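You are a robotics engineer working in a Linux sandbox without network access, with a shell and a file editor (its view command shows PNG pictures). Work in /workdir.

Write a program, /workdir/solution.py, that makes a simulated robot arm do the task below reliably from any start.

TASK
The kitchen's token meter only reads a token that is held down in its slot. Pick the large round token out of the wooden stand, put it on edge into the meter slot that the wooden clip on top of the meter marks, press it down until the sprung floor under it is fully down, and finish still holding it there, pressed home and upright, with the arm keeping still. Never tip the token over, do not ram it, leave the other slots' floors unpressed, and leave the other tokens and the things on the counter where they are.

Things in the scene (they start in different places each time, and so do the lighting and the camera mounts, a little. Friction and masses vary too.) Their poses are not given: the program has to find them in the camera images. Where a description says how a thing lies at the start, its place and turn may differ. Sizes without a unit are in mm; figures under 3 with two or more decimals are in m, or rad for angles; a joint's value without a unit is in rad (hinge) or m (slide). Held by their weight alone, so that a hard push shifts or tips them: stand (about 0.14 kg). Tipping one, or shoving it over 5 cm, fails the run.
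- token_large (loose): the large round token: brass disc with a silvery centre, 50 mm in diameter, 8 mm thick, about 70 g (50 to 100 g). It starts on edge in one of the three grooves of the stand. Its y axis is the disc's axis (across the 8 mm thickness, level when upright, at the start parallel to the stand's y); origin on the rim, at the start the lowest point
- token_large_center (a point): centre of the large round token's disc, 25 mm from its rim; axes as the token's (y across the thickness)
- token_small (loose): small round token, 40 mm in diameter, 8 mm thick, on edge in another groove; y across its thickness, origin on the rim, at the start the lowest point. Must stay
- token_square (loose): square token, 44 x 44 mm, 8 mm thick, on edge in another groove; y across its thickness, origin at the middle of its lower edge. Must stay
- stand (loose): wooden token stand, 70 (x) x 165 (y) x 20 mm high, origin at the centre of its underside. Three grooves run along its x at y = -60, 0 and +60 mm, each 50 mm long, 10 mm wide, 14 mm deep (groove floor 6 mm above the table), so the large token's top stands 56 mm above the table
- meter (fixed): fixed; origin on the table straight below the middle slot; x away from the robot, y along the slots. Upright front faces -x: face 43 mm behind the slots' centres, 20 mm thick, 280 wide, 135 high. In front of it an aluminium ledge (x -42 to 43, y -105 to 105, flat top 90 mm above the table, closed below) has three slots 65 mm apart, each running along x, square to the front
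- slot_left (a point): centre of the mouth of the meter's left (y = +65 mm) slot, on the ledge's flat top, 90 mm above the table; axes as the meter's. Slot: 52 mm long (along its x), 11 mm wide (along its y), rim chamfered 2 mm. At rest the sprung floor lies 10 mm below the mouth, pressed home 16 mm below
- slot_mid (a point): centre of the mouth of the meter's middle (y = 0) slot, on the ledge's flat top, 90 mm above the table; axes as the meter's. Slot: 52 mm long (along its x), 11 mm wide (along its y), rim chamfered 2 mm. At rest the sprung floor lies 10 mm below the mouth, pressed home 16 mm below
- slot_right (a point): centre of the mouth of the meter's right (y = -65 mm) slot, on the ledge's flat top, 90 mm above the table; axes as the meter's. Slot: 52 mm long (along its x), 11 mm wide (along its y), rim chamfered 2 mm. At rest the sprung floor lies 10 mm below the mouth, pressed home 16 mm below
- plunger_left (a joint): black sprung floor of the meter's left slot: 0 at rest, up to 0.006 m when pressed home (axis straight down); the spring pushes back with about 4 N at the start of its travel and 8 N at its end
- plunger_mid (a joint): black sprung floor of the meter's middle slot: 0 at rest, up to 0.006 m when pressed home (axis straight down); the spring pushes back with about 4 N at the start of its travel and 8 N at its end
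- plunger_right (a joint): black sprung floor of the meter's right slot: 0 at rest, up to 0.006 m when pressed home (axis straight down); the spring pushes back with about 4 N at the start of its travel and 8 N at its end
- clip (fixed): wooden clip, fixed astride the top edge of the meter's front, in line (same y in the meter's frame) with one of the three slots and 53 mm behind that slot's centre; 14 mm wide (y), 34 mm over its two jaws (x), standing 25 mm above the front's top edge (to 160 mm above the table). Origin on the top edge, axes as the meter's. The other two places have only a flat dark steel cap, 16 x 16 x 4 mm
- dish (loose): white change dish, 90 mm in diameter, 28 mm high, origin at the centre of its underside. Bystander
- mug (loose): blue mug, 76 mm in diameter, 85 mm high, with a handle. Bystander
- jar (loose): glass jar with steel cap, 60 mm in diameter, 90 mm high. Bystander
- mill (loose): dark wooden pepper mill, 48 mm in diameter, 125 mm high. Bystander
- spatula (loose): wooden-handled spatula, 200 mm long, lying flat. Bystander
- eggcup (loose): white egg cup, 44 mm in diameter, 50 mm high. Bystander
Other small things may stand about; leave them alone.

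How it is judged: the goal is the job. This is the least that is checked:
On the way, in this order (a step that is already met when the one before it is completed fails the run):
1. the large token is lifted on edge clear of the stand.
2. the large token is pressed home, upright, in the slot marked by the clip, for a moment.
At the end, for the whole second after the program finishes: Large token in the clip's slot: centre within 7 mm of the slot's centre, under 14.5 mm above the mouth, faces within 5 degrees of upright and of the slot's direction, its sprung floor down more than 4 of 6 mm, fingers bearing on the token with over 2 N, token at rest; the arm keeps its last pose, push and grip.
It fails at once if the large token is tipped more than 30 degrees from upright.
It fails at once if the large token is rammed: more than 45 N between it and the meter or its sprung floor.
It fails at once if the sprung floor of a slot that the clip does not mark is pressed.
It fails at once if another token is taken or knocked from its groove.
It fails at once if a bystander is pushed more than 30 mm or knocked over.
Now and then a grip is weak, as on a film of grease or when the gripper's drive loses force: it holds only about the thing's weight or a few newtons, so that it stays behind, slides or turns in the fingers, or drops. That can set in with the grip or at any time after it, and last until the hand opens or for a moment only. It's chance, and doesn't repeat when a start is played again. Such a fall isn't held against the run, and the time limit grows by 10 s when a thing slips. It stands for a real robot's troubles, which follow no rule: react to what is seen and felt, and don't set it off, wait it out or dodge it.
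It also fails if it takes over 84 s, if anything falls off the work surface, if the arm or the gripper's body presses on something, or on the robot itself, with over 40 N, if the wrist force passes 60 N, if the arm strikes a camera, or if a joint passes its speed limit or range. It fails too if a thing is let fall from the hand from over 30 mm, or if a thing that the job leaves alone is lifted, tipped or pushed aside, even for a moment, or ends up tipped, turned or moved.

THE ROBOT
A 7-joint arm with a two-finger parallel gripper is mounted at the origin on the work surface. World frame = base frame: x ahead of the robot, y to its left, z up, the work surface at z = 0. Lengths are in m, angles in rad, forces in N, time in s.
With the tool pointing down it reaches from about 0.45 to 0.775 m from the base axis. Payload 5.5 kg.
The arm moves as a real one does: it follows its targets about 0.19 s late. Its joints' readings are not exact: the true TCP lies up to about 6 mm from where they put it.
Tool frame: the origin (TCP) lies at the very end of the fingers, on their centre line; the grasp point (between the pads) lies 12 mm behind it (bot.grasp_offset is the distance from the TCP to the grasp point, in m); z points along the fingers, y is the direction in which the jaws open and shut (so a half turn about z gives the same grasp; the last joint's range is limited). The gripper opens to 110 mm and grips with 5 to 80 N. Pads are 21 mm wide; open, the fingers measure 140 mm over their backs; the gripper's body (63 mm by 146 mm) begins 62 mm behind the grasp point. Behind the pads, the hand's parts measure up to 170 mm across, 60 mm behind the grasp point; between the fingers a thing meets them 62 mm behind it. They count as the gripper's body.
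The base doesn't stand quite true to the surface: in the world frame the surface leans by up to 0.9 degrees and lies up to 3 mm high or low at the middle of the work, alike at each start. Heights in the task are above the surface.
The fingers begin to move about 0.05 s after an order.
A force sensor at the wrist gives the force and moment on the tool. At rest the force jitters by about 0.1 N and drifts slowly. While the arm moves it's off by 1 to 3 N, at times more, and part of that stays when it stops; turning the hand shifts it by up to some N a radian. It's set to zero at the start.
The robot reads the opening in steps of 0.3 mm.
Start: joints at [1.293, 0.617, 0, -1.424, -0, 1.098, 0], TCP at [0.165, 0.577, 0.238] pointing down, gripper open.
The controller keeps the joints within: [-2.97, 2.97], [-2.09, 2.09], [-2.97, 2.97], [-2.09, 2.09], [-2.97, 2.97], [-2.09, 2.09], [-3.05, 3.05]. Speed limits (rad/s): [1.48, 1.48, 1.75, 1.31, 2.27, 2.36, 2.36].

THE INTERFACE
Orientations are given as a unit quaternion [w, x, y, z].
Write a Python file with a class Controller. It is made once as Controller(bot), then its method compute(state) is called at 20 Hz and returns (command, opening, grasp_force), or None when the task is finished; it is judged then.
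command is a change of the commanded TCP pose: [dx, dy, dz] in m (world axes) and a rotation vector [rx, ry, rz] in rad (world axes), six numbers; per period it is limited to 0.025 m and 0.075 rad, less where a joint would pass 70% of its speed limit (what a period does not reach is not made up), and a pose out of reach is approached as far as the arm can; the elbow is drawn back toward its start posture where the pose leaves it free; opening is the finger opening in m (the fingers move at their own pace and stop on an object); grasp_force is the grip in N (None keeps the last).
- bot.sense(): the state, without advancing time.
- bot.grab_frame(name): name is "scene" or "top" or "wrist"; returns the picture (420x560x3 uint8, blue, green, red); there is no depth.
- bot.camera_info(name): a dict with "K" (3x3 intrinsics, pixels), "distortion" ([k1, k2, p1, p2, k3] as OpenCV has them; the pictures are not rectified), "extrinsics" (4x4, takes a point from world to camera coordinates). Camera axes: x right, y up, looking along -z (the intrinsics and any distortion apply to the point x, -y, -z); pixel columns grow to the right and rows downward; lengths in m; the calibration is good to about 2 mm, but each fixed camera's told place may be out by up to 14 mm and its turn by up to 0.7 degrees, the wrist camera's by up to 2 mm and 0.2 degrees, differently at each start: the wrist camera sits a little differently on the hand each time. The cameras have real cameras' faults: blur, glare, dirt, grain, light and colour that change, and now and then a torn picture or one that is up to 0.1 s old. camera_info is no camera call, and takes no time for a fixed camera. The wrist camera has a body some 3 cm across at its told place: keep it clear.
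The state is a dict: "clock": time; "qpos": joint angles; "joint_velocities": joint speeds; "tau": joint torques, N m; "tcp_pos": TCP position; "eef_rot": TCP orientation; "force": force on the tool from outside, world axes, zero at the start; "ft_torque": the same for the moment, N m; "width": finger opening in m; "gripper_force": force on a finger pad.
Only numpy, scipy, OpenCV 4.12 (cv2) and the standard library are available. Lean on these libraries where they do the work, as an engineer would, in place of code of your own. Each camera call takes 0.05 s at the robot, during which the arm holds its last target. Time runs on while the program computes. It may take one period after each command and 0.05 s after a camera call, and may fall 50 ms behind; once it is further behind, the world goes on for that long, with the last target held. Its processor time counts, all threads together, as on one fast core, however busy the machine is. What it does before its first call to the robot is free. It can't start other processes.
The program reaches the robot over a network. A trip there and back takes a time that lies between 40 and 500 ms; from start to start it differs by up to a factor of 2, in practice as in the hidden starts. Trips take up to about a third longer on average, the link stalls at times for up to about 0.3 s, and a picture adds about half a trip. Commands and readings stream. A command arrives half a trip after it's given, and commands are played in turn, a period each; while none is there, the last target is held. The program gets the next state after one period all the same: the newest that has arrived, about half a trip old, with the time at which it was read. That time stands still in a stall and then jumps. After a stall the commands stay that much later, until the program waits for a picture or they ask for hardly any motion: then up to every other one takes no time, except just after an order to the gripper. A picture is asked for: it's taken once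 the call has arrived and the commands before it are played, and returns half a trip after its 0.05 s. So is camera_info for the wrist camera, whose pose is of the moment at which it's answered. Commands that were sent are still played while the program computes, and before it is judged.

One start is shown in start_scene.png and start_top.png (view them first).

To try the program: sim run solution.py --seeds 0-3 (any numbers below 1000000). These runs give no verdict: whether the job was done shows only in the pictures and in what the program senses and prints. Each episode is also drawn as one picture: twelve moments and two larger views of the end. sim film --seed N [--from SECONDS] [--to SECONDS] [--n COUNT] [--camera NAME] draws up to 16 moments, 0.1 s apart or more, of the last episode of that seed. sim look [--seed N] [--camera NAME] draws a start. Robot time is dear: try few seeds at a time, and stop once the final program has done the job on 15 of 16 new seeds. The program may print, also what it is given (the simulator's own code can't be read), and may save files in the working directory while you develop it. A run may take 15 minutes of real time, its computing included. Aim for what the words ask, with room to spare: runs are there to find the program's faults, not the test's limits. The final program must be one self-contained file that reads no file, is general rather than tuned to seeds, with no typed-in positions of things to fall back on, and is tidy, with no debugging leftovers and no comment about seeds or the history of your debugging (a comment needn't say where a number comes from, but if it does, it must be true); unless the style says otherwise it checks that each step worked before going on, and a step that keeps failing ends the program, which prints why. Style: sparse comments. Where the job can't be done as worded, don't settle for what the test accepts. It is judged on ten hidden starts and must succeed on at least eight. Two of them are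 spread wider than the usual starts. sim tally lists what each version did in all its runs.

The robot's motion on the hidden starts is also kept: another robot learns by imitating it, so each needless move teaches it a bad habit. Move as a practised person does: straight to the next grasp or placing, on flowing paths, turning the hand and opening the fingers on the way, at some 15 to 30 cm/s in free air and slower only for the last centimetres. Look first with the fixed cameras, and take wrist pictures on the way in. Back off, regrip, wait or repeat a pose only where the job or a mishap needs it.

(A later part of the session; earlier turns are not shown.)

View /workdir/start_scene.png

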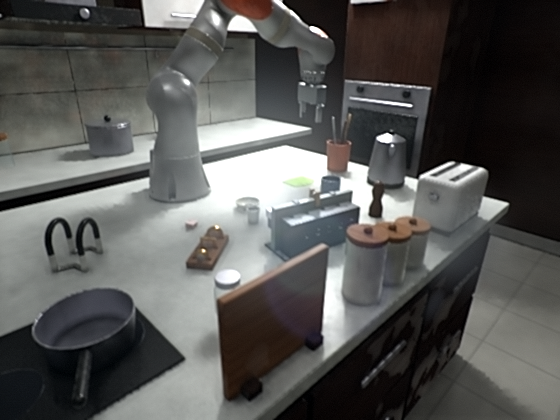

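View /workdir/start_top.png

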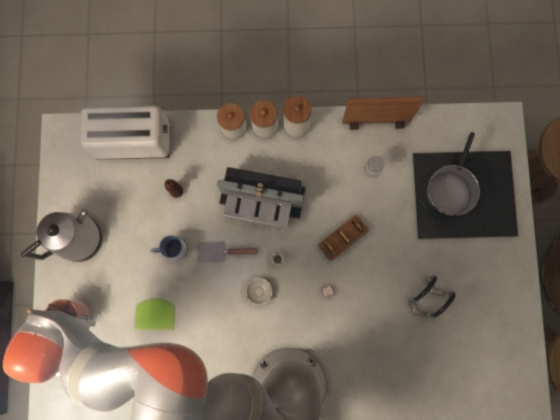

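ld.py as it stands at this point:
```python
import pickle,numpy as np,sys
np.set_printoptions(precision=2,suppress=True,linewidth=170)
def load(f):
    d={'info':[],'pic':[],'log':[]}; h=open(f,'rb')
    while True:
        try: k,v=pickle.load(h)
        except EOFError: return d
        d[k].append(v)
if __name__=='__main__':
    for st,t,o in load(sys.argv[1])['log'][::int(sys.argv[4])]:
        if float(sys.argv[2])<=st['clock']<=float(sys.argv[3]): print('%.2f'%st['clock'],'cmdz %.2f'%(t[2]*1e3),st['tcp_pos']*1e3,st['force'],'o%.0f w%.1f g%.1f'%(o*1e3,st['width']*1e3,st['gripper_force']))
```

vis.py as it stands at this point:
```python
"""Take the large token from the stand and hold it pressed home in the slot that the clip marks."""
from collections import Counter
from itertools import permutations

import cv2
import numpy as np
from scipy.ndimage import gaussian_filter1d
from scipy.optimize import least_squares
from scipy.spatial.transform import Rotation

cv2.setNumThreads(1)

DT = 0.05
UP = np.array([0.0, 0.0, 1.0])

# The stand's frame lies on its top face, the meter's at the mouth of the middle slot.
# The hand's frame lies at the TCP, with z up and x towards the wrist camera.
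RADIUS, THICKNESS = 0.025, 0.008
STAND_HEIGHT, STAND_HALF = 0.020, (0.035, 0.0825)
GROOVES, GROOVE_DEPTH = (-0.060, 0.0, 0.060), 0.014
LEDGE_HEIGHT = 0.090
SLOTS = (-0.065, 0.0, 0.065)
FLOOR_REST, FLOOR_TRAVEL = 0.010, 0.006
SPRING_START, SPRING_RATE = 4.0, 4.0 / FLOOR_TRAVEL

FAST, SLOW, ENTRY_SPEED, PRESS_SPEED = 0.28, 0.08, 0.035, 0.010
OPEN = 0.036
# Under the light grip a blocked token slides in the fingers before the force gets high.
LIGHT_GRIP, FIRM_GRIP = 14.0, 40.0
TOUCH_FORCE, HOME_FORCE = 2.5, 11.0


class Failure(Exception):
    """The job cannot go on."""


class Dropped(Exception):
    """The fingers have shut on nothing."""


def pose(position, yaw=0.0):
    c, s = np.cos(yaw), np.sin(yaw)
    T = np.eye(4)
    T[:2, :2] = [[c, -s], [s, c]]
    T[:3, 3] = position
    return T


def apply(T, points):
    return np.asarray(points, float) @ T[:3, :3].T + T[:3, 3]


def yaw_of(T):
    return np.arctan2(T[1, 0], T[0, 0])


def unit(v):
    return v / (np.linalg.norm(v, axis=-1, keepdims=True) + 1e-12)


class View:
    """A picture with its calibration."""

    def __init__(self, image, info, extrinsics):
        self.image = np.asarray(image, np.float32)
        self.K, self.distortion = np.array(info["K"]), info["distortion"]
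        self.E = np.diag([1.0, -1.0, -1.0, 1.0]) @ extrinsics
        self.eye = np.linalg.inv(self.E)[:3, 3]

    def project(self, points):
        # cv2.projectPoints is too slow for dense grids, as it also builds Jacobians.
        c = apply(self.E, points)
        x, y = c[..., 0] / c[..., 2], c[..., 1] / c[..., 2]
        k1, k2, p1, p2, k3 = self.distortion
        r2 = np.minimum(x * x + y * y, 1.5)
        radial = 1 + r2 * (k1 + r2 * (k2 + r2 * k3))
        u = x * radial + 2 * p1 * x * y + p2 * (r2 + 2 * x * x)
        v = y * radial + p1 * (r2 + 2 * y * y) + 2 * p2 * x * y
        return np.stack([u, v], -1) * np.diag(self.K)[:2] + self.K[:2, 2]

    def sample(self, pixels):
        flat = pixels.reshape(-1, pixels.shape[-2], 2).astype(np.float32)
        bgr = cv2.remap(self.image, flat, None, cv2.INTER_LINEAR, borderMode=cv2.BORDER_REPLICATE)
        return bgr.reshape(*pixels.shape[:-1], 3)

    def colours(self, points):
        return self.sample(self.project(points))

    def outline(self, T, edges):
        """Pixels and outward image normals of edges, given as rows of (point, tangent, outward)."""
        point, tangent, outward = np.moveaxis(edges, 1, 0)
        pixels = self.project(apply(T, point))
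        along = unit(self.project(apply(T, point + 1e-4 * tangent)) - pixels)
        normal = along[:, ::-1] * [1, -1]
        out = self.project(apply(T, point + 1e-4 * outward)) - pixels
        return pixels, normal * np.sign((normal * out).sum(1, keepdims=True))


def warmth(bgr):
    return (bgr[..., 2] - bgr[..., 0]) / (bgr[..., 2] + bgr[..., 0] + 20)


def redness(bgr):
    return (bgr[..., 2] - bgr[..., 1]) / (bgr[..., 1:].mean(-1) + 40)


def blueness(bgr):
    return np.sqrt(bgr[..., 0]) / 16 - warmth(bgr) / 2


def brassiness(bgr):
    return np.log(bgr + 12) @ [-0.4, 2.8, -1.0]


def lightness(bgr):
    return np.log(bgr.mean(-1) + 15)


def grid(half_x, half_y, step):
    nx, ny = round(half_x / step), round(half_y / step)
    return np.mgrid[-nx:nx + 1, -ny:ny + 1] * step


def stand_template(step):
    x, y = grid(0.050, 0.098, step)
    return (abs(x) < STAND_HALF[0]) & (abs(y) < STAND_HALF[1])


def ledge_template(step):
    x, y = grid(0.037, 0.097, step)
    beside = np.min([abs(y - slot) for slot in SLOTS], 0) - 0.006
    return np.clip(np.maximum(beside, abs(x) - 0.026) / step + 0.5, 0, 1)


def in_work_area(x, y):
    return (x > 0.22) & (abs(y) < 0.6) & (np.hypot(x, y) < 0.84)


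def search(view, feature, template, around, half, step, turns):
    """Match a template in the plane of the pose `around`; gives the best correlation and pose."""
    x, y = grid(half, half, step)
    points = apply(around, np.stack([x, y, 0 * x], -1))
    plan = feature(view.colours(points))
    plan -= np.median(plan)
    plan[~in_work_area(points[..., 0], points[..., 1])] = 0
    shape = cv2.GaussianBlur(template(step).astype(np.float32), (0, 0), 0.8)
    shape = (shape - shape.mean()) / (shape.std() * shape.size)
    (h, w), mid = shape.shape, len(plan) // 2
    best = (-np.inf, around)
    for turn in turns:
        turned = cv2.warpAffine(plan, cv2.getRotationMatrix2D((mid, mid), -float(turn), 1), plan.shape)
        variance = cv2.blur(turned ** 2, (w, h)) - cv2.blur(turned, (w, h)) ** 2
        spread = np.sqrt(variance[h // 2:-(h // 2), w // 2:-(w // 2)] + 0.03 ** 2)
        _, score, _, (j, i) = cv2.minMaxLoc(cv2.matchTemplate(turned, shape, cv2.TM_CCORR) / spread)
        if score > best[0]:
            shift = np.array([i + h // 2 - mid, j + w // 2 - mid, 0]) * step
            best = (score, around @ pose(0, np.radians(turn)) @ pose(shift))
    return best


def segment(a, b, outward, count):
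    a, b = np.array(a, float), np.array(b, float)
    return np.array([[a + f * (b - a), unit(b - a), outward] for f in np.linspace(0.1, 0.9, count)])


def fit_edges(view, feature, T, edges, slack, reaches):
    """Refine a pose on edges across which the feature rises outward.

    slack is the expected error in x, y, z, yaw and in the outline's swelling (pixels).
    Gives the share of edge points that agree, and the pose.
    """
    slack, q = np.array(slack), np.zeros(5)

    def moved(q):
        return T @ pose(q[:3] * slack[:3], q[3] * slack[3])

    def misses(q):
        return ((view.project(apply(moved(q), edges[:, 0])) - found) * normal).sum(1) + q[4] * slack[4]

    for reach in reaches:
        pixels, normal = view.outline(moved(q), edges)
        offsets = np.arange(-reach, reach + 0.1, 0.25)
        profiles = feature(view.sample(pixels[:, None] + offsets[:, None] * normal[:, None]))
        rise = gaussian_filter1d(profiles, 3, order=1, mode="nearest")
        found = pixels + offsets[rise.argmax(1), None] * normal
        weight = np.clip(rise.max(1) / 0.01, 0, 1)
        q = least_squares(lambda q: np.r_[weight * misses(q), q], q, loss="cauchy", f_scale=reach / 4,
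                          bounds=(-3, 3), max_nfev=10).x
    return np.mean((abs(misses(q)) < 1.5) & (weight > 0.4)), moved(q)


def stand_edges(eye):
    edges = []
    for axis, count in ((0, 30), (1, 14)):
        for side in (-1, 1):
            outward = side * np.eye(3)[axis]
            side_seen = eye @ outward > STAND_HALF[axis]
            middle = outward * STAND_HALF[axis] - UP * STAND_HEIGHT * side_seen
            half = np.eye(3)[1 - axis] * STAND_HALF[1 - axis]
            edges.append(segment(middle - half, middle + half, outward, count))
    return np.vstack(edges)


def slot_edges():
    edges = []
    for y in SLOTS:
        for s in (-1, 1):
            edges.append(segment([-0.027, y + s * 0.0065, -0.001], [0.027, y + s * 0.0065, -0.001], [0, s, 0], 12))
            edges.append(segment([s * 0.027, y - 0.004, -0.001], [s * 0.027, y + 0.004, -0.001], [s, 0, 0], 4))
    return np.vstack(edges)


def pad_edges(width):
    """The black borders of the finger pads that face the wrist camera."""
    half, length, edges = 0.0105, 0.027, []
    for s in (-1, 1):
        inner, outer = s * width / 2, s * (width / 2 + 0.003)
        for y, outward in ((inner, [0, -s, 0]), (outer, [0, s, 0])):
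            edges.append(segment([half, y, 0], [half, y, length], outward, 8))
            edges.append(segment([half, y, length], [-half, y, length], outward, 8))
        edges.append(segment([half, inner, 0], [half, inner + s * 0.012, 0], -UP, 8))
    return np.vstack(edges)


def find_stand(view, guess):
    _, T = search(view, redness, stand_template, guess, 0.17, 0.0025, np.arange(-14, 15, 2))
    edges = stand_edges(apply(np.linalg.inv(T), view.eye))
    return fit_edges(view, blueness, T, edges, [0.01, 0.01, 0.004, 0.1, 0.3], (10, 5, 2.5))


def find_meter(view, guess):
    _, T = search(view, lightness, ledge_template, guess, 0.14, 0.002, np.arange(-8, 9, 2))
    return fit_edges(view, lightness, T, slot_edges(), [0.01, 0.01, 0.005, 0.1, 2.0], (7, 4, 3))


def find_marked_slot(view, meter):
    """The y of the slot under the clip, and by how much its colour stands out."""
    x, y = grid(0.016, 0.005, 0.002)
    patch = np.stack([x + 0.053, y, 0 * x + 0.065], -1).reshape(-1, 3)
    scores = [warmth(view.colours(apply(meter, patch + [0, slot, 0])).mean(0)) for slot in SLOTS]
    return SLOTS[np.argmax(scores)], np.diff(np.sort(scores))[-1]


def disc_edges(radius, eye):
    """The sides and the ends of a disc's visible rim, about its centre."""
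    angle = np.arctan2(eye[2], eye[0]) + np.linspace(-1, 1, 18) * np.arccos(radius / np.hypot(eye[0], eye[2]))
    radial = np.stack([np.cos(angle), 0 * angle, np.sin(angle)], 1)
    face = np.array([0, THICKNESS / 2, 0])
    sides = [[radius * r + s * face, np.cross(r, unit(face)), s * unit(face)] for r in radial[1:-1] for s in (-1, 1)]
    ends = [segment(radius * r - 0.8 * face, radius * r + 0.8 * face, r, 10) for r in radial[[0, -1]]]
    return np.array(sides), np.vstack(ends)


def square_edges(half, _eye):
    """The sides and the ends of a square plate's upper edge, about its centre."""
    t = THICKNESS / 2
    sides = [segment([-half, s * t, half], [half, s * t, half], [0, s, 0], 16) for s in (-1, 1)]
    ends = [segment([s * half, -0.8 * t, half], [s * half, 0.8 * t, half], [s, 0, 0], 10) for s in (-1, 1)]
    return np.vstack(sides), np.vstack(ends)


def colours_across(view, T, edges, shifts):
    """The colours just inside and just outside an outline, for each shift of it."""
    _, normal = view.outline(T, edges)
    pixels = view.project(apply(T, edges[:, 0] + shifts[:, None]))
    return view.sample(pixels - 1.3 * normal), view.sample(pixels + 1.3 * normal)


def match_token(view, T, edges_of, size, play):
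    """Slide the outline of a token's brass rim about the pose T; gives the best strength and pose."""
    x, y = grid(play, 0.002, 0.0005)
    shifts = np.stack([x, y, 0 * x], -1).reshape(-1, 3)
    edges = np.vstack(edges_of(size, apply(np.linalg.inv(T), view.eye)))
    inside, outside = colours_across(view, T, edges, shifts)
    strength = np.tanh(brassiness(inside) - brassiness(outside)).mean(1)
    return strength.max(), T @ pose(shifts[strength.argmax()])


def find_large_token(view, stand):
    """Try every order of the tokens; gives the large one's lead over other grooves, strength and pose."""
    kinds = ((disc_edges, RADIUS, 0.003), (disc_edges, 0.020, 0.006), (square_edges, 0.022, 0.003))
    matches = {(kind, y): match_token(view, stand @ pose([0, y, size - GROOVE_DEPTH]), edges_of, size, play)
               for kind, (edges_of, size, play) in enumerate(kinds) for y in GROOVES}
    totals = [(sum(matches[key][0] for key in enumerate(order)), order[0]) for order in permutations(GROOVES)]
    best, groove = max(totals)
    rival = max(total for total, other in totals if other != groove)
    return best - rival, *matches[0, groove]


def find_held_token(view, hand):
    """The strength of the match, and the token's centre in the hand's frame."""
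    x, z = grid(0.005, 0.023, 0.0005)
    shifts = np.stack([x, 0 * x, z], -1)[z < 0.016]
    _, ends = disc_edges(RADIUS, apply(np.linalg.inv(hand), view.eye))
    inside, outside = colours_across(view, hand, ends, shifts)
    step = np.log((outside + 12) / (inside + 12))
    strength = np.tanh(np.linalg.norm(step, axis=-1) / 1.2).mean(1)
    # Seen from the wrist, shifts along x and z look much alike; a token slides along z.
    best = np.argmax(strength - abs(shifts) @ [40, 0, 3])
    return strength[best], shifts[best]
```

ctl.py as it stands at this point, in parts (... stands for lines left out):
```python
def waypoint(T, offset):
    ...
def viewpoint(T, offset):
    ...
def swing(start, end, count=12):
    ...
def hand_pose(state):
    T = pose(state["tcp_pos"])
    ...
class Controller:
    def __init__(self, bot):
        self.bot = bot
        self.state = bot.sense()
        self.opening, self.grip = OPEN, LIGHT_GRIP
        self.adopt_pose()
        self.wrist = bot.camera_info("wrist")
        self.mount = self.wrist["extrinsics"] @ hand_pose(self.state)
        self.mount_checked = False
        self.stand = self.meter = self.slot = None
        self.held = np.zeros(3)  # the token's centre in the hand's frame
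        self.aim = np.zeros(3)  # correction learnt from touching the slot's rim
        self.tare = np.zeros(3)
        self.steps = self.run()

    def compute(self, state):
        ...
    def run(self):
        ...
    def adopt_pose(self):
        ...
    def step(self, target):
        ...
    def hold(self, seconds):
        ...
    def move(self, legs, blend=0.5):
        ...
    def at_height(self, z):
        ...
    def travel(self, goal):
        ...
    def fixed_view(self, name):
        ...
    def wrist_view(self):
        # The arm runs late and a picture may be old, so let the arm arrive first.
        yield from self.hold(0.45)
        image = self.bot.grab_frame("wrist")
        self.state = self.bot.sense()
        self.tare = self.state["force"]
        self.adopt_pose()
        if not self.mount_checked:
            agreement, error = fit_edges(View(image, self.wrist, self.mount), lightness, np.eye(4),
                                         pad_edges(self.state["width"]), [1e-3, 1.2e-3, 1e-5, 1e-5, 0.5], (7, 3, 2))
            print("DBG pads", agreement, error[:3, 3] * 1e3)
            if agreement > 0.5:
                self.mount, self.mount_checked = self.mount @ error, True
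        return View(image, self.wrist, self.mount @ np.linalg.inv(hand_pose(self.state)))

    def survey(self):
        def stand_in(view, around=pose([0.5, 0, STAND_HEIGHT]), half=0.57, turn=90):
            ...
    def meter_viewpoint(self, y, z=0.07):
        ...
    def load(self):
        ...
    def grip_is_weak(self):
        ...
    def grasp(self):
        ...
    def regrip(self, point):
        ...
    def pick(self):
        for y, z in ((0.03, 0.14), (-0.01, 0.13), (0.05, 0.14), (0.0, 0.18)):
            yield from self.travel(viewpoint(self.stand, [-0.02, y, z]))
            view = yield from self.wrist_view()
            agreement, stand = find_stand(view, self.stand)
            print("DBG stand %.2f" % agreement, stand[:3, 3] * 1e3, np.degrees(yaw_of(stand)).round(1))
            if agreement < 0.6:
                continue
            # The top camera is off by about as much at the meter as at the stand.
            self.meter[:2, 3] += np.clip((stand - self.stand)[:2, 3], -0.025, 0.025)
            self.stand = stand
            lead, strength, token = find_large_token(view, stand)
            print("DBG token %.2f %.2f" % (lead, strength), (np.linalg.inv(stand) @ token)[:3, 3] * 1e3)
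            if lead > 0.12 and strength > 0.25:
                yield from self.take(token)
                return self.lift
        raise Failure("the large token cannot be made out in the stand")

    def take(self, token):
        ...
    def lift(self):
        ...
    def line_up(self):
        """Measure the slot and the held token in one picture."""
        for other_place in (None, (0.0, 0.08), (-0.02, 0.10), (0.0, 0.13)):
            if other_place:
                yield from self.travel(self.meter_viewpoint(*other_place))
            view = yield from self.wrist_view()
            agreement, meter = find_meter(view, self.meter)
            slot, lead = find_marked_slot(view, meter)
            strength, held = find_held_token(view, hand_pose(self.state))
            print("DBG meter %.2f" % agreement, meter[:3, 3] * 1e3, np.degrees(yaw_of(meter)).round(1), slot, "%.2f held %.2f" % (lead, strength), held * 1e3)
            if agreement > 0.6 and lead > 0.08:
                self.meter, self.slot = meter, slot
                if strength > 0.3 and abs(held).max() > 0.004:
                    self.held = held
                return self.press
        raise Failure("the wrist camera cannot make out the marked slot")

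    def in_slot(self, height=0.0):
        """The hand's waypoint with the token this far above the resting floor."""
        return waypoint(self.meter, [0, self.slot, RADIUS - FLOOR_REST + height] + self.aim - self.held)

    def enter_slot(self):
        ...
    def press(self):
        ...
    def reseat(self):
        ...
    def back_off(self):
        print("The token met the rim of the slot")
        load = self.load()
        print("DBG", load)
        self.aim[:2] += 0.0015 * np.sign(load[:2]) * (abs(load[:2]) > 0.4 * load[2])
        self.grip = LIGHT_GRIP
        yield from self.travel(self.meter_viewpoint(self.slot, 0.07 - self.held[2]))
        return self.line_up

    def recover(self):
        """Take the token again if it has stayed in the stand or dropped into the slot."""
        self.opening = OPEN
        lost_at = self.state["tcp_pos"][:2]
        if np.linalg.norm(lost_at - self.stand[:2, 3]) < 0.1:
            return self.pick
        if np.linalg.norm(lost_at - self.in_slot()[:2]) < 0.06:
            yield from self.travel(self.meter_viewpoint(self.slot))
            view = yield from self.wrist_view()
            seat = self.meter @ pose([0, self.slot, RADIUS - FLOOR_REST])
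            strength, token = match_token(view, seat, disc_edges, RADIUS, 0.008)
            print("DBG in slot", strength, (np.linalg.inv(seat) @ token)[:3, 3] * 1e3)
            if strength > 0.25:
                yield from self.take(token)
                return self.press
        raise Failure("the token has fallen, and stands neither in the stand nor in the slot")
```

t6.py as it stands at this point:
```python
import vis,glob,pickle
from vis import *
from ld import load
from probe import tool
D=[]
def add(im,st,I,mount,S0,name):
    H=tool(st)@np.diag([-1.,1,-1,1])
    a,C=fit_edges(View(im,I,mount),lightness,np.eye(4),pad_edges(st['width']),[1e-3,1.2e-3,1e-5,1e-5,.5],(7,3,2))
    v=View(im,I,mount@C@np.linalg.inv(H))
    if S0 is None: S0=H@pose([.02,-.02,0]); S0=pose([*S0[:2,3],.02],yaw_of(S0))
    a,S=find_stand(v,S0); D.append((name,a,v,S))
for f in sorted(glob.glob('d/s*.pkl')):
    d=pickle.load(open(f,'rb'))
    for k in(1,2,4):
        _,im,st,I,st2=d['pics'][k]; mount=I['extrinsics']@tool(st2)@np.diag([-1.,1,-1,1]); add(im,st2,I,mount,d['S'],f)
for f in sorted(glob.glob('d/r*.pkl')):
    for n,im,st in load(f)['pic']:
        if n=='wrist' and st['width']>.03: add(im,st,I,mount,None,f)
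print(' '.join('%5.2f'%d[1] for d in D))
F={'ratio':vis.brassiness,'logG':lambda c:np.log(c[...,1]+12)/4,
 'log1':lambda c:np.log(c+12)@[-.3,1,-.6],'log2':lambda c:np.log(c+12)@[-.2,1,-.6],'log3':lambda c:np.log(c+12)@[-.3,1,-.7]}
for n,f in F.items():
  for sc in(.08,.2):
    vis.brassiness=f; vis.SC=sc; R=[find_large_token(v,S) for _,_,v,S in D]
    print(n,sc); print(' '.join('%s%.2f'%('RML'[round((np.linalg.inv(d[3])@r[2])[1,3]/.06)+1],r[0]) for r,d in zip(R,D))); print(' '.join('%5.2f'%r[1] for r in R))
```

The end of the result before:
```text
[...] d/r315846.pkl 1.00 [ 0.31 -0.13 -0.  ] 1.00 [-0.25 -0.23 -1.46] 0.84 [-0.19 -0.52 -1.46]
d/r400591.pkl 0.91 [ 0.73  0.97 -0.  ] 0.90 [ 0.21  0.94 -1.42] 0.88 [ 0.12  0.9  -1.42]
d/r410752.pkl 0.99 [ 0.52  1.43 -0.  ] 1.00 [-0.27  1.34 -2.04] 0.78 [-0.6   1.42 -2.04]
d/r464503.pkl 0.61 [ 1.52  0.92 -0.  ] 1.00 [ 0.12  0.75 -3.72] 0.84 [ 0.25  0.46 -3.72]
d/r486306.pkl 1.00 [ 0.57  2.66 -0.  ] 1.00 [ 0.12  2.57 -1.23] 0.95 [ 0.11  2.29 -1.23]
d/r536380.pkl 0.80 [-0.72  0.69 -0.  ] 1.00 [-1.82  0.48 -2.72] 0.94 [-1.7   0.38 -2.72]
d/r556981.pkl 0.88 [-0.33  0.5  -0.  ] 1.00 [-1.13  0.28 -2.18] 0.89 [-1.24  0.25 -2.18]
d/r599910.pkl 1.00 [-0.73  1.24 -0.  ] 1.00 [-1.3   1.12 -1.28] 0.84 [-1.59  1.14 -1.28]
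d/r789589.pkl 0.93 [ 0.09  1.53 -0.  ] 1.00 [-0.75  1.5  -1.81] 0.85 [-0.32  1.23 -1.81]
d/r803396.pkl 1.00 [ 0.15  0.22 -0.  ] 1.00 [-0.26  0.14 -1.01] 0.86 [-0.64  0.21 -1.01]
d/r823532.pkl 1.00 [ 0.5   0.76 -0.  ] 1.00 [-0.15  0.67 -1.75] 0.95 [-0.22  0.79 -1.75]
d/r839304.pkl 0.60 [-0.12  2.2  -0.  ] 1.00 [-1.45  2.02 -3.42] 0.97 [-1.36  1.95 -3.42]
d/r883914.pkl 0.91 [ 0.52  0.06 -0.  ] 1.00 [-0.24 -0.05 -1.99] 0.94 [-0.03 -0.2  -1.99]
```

```bash
cd /workdir; sed -i 's/0.0105, 0.027, \[\]/0.0105, 0.025, []/' vis.py; sed -i 's/\[1e-3, 1.2e-3, 1e-5, 1e-5, 0.5\], (7, 3, 2))/[1e-3, 1.5e-3, 8e-4, 1e-5, 0.5], (10, 5, 3, 2))/' ctl.py
cat > fA.py <<'E'
_i=Controller.__init__
def _init(s,b): _i(s,b); s.aim[1]=BIAS
Controller.__init__=_init
E
cat > fB.py <<'E'
# fake weak reading at the first grasp; 5 N grip at the first press; then leave the token in the slot
_c2=Controller.compute
def _comp(s,st):
    s.__dict__.setdefault('ph',0)
    if s.ph==0:
        st=dict(st,gripper_force=1.0)
        if s.opening==.02: s.ph=1
    c=_c2(s,st)
    if c and s.ph==1 and s.target[2]>.15 : s.ph=2
    if c and s.ph==2:
        if s.opening==.02: s.ph=3
        elif s.target[2]<.12: c=(c[0],0.0078,5.0)
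    return c
Controller.compute=_comp
E
cat > fC.py <<'E'
_p=Controller.press
def press(s):
    if not hasattr(s,'done'):
        s.done=1
        yield from s.move([(s.in_slot(.03),.1),(s.in_slot(.006),.04)]); yield from s.hold(.4)
        s.opening=.011; yield from s.hold(.4)
        yield from s.move([(s.in_slot(.04),.1)]); yield from s.hold(.4)
        s.opening=0; yield from s.hold(2)
    return (yield from _p(s))
Controller.press=press
E
cat vis.py ctl.py dbg.py > test.py
(cat test.py; echo BIAS=.0028; cat fA.py) > tA.py; (cat test.py; echo BIAS=-.0042; cat fA.py) > tA2.py; cat test.py fB.py > tB.py; cat test.py fC.py > tC.py
(sim run tA.py --seeds 39; sim run tA2.py --seeds 37; sim run tB.py --seeds 24; sim run tC.py --seeds 20) | grep -v drawn
```

```text
seed 39: ran (29.92 s, 0.13 s of it while the program computed)
  peaks (forces smoothed over 0.04 s; joint_speed as a share of its limit): {'wrist_N': 37.0, 'joint_speed': 0.34}
  printed:
    DBG top 0.69 0.60
    log d/r239384.pkl
    DBG pads 0.9 [ 0.64 -0.06 -2.05]
    DBG stand 0.99 [ 491.65 -227.4    27.29] 9.0
    DBG token 0.41 0.75 [  0.  -59.5  11. ]
    DBG meter 0.79 [646.95 124.74  94.91] -6.0 0.0 0.18 held 0.62 [-0.5 -0.  -4.5]
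    The token met the rim of the slot
    DBG [-2.97 -1.98 21.89]
    DBG meter 0.90 [646.42 124.75  94.82] -5.8 0.0 0.24 held 0.58 [ 0.5  0.  12.5]
    The token met the rim of the slot
    DBG [-0.7  -8.46 24.77]
    DBG meter 0.84 [646.77 124.69  94.8 ] -5.9 0.0 0.23 held 0.62 [-2.  -0.  -0.5]
    The token met the rim of the slot
    DBG [-1.67 -2.24 23.47]
    DBG meter 0.89 [646.96 124.65  94.63] -6.0 0.0 0.22 held 0.66 [-2.5 -0.   0. ]
    The grip gave way; taking a new hold
    DBG home [-0.31  6.52  8.17] [-4.25 -8.25 20.41]
    Holding the token home with 20 N
1 run
seed 37: ran (29.12 s, 0.13 s of it while the program computed)
  peaks (forces smoothed over 0.04 s; joint_speed as a share of its limit): {'wrist_N': 29.35, 'joint_speed': 0.32}
  printed:
    DBG top 0.91 0.91
    log d/r212925.pkl
    DBG pads 1.0 [-0.2   1.26 -2.07]
    DBG stand 1.00 [ 524.87 -220.89   25.98] 13.0
    DBG token 0.42 0.63 [ -0.5 -59.   11. ]
    DBG meter 0.92 [576.24 -13.1   94.07] 5.3 0.0 0.27 held 0.84 [ 0.   0.  -2.5]
    The token met the rim of the slot
    DBG [-2.18  0.78 29.42]
    DBG meter 0.90 [575.91 -13.37  93.76] 5.3 0.0 0.28 held 0.70 [0.  0.  4.5]
    The token met the rim of the slot
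    DBG [-1.95  1.25 29.29]
    DBG meter 0.91 [575.94 -13.32  93.82] 5.3 0.0 0.28 held 0.80 [-1.  -0.  10.5]
    The token met the rim of the slot
    DBG [-2.27  1.18 29.38]
    DBG meter 0.92 [575.98 -13.35  93.77] 5.2 0.0 0.28 held 0.81 [ 0.   0.  11.5]
    The token met the rim of the slot
    DBG [-3.12  0.87 14.87]
    DBG meter 0.91 [576.13 -13.3   93.91] 5.2 0.0 0.29 held 0.78 [ 0.  0. 12.]
    The token met the rim of the slot
    DBG [-3.24  0.53 12.9 ]
    Giving up: the step 'line_up' has been tried too often
1 run
seed 24: ran (19.13 s, 0.12 s of it while the program computed)
  peaks (forces smoothed over 0.04 s; joint_speed as a share of its limit): {'wrist_N': 18.05, 'joint_speed': 0.41}
  printed:
    DBG top 0.91 0.82
    log d/r273929.pkl
    DBG pads 1.0 [ 1.81  2.27 -1.8 ]
    DBG stand 0.99 [ 506.02 -201.18   24.25] 21.2
    DBG token 0.47 0.53 [ -0.5 -59.   11. ]
    The grip gave way; taking a new hold
    DBG meter 0.97 [564.95  13.05  94.8 ] -0.5 0.065 0.21 held 0.78 [3. 0. 3.]
    The grip gave way; taking a new hold
    DBG home [-0.02  6.36  8.62] [-3.77 -0.61 18.58]
    Holding the token home with 19 N
1 run
seed 20: ran (27.31 s, 0.12 s of it while the program computed)
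  peaks (forces smoothed over 0.04 s; joint_speed as a share of its limit): {'wrist_N': 21.1, 'joint_speed': 0.33}
  printed:
    DBG top 0.92 0.95
    log d/r077913.pkl
    DBG pads 0.9 [ 0.21  0.76 -0.46]
    DBG stand 0.93 [ 351.7  -404.49   17.32] -17.0
    DBG token 0.04 0.09 [-2.  1. 11.]
    DBG stand 0.99 [ 352.77 -408.93   25.71] -16.7
    DBG token 0.23 0.56 [ 0.5  0.5 11. ]
    The grip gave way; taking a new hold
    DBG meter 0.82 [574.98 190.05  92.22] 0.4 0.0 0.35 held 0.90 [ 0.   0.  -1.5]
    The token slipped out of the fingers
    DBG in slot 0.46138881581540925 [-8.  2.  0.]
    DBG home [0.07 6.35 8.73] [-4.92 -3.84 19.89]
    Holding the token home with 20 N
1 run
```

```bash
cd /workdir; python3 -c "
from ld import *; import cv2
P=load('d/r077913.pkl')['pic']
cv2.imwrite('m0.png',cv2.resize(np.vstack([np.hstack([P[1][1],P[2][1]]),np.hstack([P[3][1],P[4][1]])]),None,fx=1.7,fy=1.7,interpolation=2))";  python3 ld.py d/r077913.pkl 10 13.5 2
cat > t8.py <<'E'
exec(open('t7.py').read().split('for f in')[0])
V=[]
for f in sorted(glob.glob('d/r*.pkl')):
    _,im,st=load(f)['pic'][-1] if 0 else [p for p in load(f)['pic'] if p[0]=='wrist'][0]; V.append((View(im,I,mount),st['width']))
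src=open('vis.py').read(); src=src[src.index('def pad_edges'):src.index('def find_stand')]
for L in(.025,.027,.028):
 for th in(.0025,.003,.0035):
  exec(src.replace('0.025',str(L)).replace('+ 0.003)','+ %f)'%th))
  for zs in(1e-5,1.5e-3):
    R=np.array([np.r_[a,C[:3,3]*1e3] for a,C in[fit_edges(v,lightness,np.eye(4),pad_edges(w),[1e-3,1.5e-3,zs,1e-5,.5],(10,5,3,2)) for v,w in V]])
    print(L,th,zs,R.mean(0),R.std(0),R[:,0].min())
E
python3 t8.py
```

View /workdir/m0.png

```text
10.06 cmdz 36.71 [ 353.36 -408.57   37.67] [ 2.51 -1.61 -0.1 ] o0 w36.0 g0.0
10.19 cmdz 36.71 [ 353.39 -408.58   36.93] [ 2.48 -1.35 -0.28] o0 w16.2 g0.0
10.30 cmdz 37.04 [ 353.4  -408.59   36.8 ] [ 2.15 -1.13  2.51] o0 w7.9 g14.0
10.41 cmdz 39.01 [ 353.41 -408.6    36.78] [ 2.59 -1.46  1.54] o0 w7.9 g14.0
10.51 cmdz 39.01 [ 353.41 -408.6    36.73] [ 2.49 -1.47  0.2 ] o0 w7.9 g2.7
10.59 cmdz 39.01 [ 353.4  -408.6    36.71] [ 2.47 -1.56  0.19] o20 w7.9 g2.6
10.68 cmdz 38.91 [ 353.41 -408.6    36.71] [ 2.43 -1.54  0.26] o20 w7.9 g2.6
10.80 cmdz 38.01 [ 353.4  -408.6    36.74] [ 2.4  -1.42 -0.3 ] o20 w7.9 g2.6
10.91 cmdz 36.93 [ 353.38 -408.57   37.23] [ 2.42 -1.24 -0.51] o20 w7.9 g2.6
11.01 cmdz 36.71 [ 353.4  -408.59   38.22] [ 2.56 -1.34 -0.25] o20 w7.9 g2.6
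11.11 cmdz 36.71 [ 353.4  -408.6    38.72] [ 2.03 -1.73  0.09] o20 w14.6 g0.0
11.21 cmdz 36.71 [ 353.41 -408.6    38.9 ] [ 2.22 -1.57  0.37] o20 w19.2 g0.0
11.28 cmdz 36.71 [ 353.42 -408.62   38.86] [ 2.2  -1.61  0.47] o0 w19.8 g0.0
11.41 cmdz 36.71 [ 353.41 -408.61   38.09] [ 2.52 -2.    0.31] o0 w20.1 g0.0
11.50 cmdz 36.71 [ 353.4  -408.59   37.38] [ 2.65 -1.57 -0.18] o0 w20.1 g0.0
11.60 cmdz 36.71 [ 353.39 -408.58   36.95] [ 2.47 -1.47  0.14] o0 w20.1 g0.0
11.68 cmdz 36.71 [ 353.39 -408.59   36.82] [ 2.55 -1.31  0.07] o0 w20.1 g0.0
11.75 cmdz 36.71 [ 353.4  -408.59   36.75] [ 2.53 -1.29  0.17] o0 w13.1 g0.0
11.85 cmdz 37.04 [ 353.4  -408.59   36.73] [ 2.42 -1.24  0.61] o0 w7.9 g14.0
12.00 cmdz 39.01 [ 353.4  -408.6    36.72] [ 2.45 -1.25  0.83] o0 w7.9 g14.0
12.10 cmdz 43.79 [ 353.41 -408.6    36.72] [ 2.37 -1.24  0.84] o0 w7.9 g14.0
12.20 cmdz 52.44 [ 353.41 -408.59   36.72] [ 2.36 -1.22  0.9 ] o0 w7.9 g14.0
12.30 cmdz 66.96 [ 353.41 -408.59   36.72] [ 2.32 -1.32  0.77] o0 w7.9 g14.0
12.41 cmdz 88.38 [ 353.39 -408.59   36.75] [ 2.45 -1.38 -0.16] o0 w7.9 g14.0
12.51 cmdz 114.33 [ 353.37 -408.56   37.22] [ 2.   -1.41 -1.52] o0 w7.9 g14.0
12.61 cmdz 137.97 [ 353.36 -408.54   39.11] [ 2.17 -1.26 -1.17] o0 w7.9 g14.0
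12.70 cmdz 153.14 [ 353.34 -408.52   42.95] [ 2.79 -1.78 -2.27] o0 w7.9 g14.0
12.78 cmdz 159.10 [ 353.34 -408.51   48.27] [ 2.84 -1.   -2.18] o0 w7.9 g14.0
12.88 cmdz 160.00 [ 353.33 -408.57   59.64] [ 2.06 -1.19 -3.22] o0 w7.9 g14.0
12.98 cmdz 160.00 [ 353.53 -408.61   78.63] [ 3.37 -1.73 -0.66] o0 w7.9 g14.0
13.07 cmdz 160.00 [ 353.89 -408.59   97.2 ] [ 2.55 -0.91  0.22] o0 w7.9 g14.0
13.20 cmdz 160.00 [ 357.44 -405.84  127.4 ] [-0.25 -3.32  0.31] o0 w7.9 g14.0
13.31 cmdz 160.00 [ 366.27 -398.02  145.27] [ 0.89 -2.72  0.54] o0 w7.9 g14.0
13.40 cmdz 160.00 [ 378.79 -386.42  153.71] [ 0.49 -3.33  0.51] o0 w7.9 g14.0
13.47 cmdz 160.00 [ 389.93 -375.64  156.82] [ 2.28 -3.32  1.13] o0 w7.9 g14.0
0.025 0.0025 1e-05 [0.96 0.45 1.05 0.  ] [0.04 0.89 0.81 0.  ] 0.9
0.025 0.0025 0.0015 [0.97 0.68 1.05 0.65] [0.04 0.84 0.8  0.84] 0.9
0.025 0.003 1e-05 [ 0.94  0.5   0.97 -0.  ] [0.08 0.9  0.84 0.  ] 0.725
0.025 0.003 0.0015 [ 0.97  0.13  0.92 -0.88] [0.04 0.79 0.81 0.88] 0.8875
0.025 0.0035 1e-05 [ 0.83  0.54  0.99 -0.  ] [0.15 0.87 0.82 0.  ] 0.6
0.025 0.0035 0.0015 [ 0.97 -0.38  0.79 -2.46] [0.04 0.75 0.81 1.07] 0.875
0.027 0.0025 1e-05 [ 0.97  0.43  1.05 -0.  ] [0.04 0.89 0.81 0.  ] 0.9
0.027 0.0025 0.0015 [ 0.98  0.26  1.03 -0.47] [0.03 0.81 0.81 0.81] 0.9
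0.027 0.003 1e-05 [ 0.86  0.46  1.03 -0.  ] [0.14 0.85 0.83 0.  ] 0.6
0.027 0.003 0.0015 [ 0.98 -0.42  0.92 -2.26] [0.03 0.84 0.82 0.84] 0.9
0.027 0.0035 1e-05 [ 0.71  0.46  1.02 -0.  ] [0.06 0.84 0.85 0.  ] 0.575
0.027 0.0035 0.0015 [ 0.97 -0.99  0.81 -3.8 ] [0.04 0.87 0.83 0.62] 0.875
0.028 0.0025 1e-05 [ 0.94  0.44  1.04 -0.  ] [0.06 0.87 0.81 0.  ] 0.8
0.028 0.0025 0.0015 [ 0.97  0.07  1.02 -0.99] [0.04 0.8  0.81 0.9 ] 0.9
0.028 0.003 1e-05 [ 0.84  0.46  0.97 -0.  ] [0.1  0.86 0.83 0.  ] 0.6625
0.028 0.003 0.0015 [ 0.98 -0.63  0.91 -2.85] [0.04 0.82 0.82 0.9 ] 0.9
0.028 0.0035 1e-05 [ 0.74  0.47  0.95 -0.  ] [0.06 0.84 0.85 0.  ] 0.65
0.028 0.0035 0.0015 [ 0.98 -1.16  0.81 -4.22] [0.04 0.9  0.84 0.36] 0.875
```

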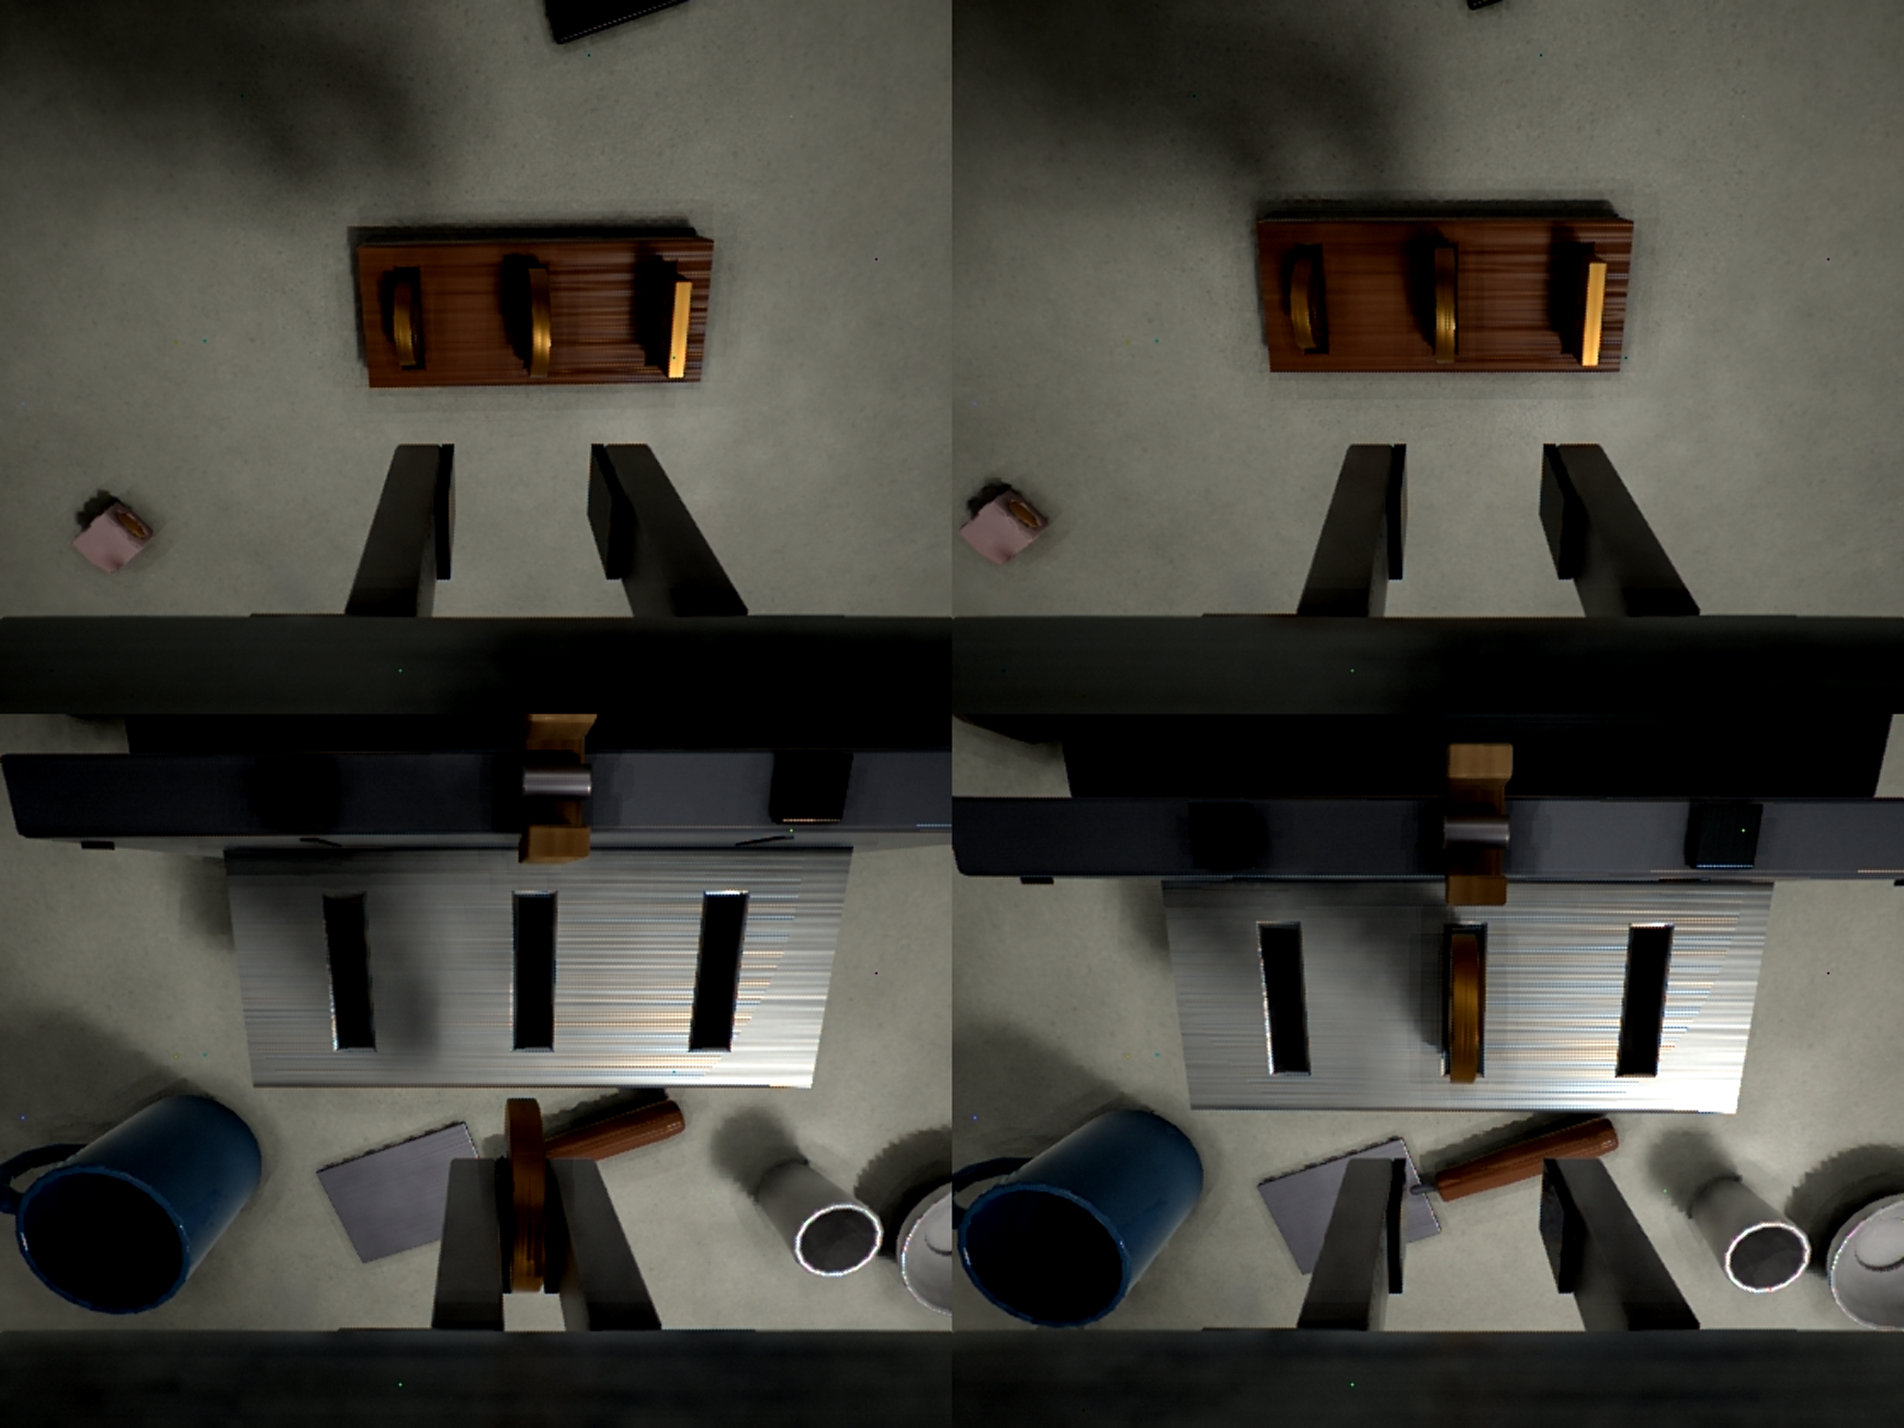

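```bash
cd /workdir; python3 - <<'E'
s=open('vis.py').read()
s=s.replace("0.0105, 0.025, []","0.0105, 0.026, []").replace("width / 2 + 0.003)","width / 2 + 0.0025)")
s=s.replace('''order=1, mode="nearest")''','''order=1, mode="nearest") * np.exp(-(offsets / reach) ** 2)''')
s=s.replace("0.1, 0.3], (10, 5, 2.5))","0.1, 0.3], (7, 5, 2.5))")
s=s.replace("def match_token(view, T, edges_of, size, play):","def match_token(view, feature, T, edges_of, size, play):")
s=s.replace("brassiness(inside) - brassiness(outside)","feature(inside) - feature(outside)")
s=s.replace('''    matches = {(kind, y): match_token(view, stand @ pose([0, y, size - GROOVE_DEPTH]), edges_of, size, play)
               for kind, (edges_of, size, play) in enumerate(kinds) for y in GROOVES}
''','''    matches = {}
    for kind, (edges_of, size, play) in enumerate(kinds):
        for y in GROOVES:
            seat = stand @ pose([0, y, size - GROOVE_DEPTH])
            matches[kind, y] = match_token(view, brassiness, seat, edges_of, size, play)
''')
s=s.replace("[z < 0.016]","[z < 0.0125]")
open('vis.py','w').write(s)
s=open('ctl.py').read()
s=s.replace("8e-4, 1e-5","4e-4, 1e-5").replace("(0.03, 0.14)","(0.02, 0.14)")
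s=s.replace("match_token(view, seat,","match_token(view, warmth, seat,").replace('''            if strength > 0.25:
                yield from self.take(token)
                return self.press''','''            if strength > 0.1:
                yield from self.take(token)
                return self.press''')
s=s.replace('''                if strength > 0.3 and abs(held).max() > 0.004:
                    self.held = held
''','''                shifted = strength > 0.3 and (abs(held[0]) > 0.002 or abs(held[2]) > 0.005)
                self.held = held if shifted else np.zeros(3)
''')
s=s.replace('''        self.aim = np.zeros(3)  # correction learnt from touching the slot's rim
''','''        self.aim, self.other_aims = 0.0, []  # sideways offsets from the slot as seen
''')
s=s.replace("[0, self.slot, RADIUS - FLOOR_REST + height] + self.aim - self.held","[0, self.slot + self.aim, RADIUS - FLOOR_REST + height] - self.held")
s=s.replace('''        load = self.load()
        print("DBG", load)
        self.aim[:2] += 0.0015 * np.sign(load[:2]) * (abs(load[:2]) > 0.4 * load[2])
''','''        if not self.other_aims:
            self.other_aims = list(np.copysign(0.0025, self.load()[1]) * np.array([1, -1, 2, -2]))
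        self.aim = self.other_aims.pop(0)
''')
open('ctl.py','w').write(s)
s=open('dbg.py').read().replace("        s.np=len","        s.log.append((st,0,s.opening))\n        s.np=len"); open('dbg.py','w').write(s)
s=open('t6.py').read().split("print(' '.join")[0]+'''
for n,a,v,S in D:
    l,s,T=find_large_token(v,S); print(n,'%.2f'%a,S[:3,3]*1e3,'%.2f %.2f'%(l,s),(np.linalg.inv(S)@T)[:2,3]*1e3)
_,im,st=load('d/r077913.pkl')['pic'][4]; add(im,st,I,mount,None,''); v=D[-1][2]
for y in SLOTS:
    seat=pose([.57498,.19005,.0922],np.radians(.4))@pose([0,y,.015]); s,T=match_token(v,warmth,seat,disc_edges,RADIUS,.008); print(s,(np.linalg.inv(seat)@T)[:2,3]*1e3)
'''
open('t9.py','w').write(s)
E
python3 t9.py
```

```text
d/s4611.pkl 1.00 [ 448.11 -259.96   21.08] 0.49 0.66 [-0.5 61. ]
d/s4611.pkl 1.00 [ 445.43 -264.36   12.38] 0.42 0.66 [-0.5 61. ]
d/s4611.pkl 1.00 [ 450.03 -253.07   31.79] 0.21 0.72 [-0.5 60. ]
d/s4948.pkl 0.78 [ 496.62 -204.3    19.6 ] 0.14 0.18 [ -1.5 -61. ]
d/s4948.pkl 0.94 [ 509.23 -230.22   20.33] 0.57 0.27 [ -0.5 -61. ]
d/s4948.pkl 1.00 [ 504.28 -226.07   32.  ] 0.34 0.68 [  0.5 -59. ]
d/s5252.pkl 0.98 [ 505.34 -268.16   23.1 ] 0.78 0.37 [ -0.5 -58.5]
d/s5252.pkl 0.97 [ 508.6  -267.08   20.94] 0.57 0.53 [  0. -58.]
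d/s5252.pkl 1.00 [ 504.62 -261.69   32.  ] 0.22 0.67 [ -0.5 -59.5]
d/r077913.pkl 0.94 [ 351.34 -404.73   16.23] 0.01 0.09 [-2.5  1.5]
d/r077913.pkl 1.00 [ 352.81 -408.93   26.13] 0.26 0.55 [0.5 0.5]
d/r077913.pkl 0.19 [468.62 179.3   14.87] 0.02 0.04 [ 0. 58.]
d/r081134.pkl 1.00 [ 506.76 -225.45   25.77] 0.43 0.64 [  1.  -58.5]
d/r081134.pkl 1.00 [ 507.11 -225.45   24.68] 0.52 0.78 [  0.5 -59. ]
d/r212925.pkl 1.00 [ 524.15 -221.28   23.72] 0.42 0.63 [ -0.5 -59.5]
d/r239384.pkl 1.00 [ 490.83 -227.57   25.24] 0.42 0.75 [  0.  -59.5]
d/r273929.pkl 1.00 [ 505.51 -201.56   22.55] 0.47 0.54 [ -0.5 -59. ]
d/r281234.pkl 0.99 [ 542.48 -242.07   26.02] 0.40 0.86 [0.5 1. ]
d/r288969.pkl 1.00 [ 416.79 -258.17   21.64] 0.50 0.81 [ 0. 61.]
d/r315846.pkl 1.00 [ 441.04 -327.29   25.47] 0.23 0.89 [-0.5  1. ]
d/r400591.pkl 1.00 [ 560.23 -313.12   30.06] 0.64 0.88 [0. 0.]
d/r410752.pkl 1.00 [ 444.22 -278.18   26.22] 0.29 0.92 [-0.   0.5]
d/r464503.pkl 1.00 [ 435.89 -328.78   24.71] 0.59 0.60 [  0.5 -59.5]
d/r486306.pkl 1.00 [ 392.83 -266.09   22.54] 0.65 0.78 [0. 1.]
d/r536380.pkl 1.00 [ 508.59 -262.62   24.  ] 0.30 0.73 [ -0.5 -59. ]
d/r536380.pkl 1.00 [ 508.87 -262.48   23.37] 0.38 0.75 [ -0.5 -59.5]
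d/r556981.pkl 1.00 [ 649.08 -249.82   26.02] 0.66 0.92 [-0.  59.5]
d/r599910.pkl 1.00 [ 536.09 -182.06   23.3 ] 0.63 0.81 [-0.5 60.5]
d/r789589.pkl 1.00 [ 460.09 -330.57   26.29] 0.39 0.76 [ 1. 60.]
d/r803396.pkl 1.00 [ 495.23 -332.37   27.84] 0.27 0.73 [0.5 0.5]
d/r803396.pkl 1.00 [ 495.16 -332.55   27.46] 0.38 0.70 [0.5 0.5]
d/r803396.pkl 1.00 [ 495.39 -332.32   28.06] 0.33 0.73 [0.5 0.5]
d/r803396.pkl 1.00 [ 495.14 -332.52   27.5 ] 0.38 0.68 [0.5 0.5]
d/r823532.pkl 1.00 [ 430.08 -160.76   24.48] 0.44 0.78 [  0.5 -59.5]
d/r839304.pkl 1.00 [ 547.02 -298.18   25.47] 0.66 0.79 [ 0.5 60. ]
d/r883914.pkl 1.00 [ 545.39 -339.11   27.27] 0.36 0.55 [  0. -59.]
0.05541988 [3. 2.]
0.3175724 [0.5 1. ]
0.026584841 [-7.  2.]
```

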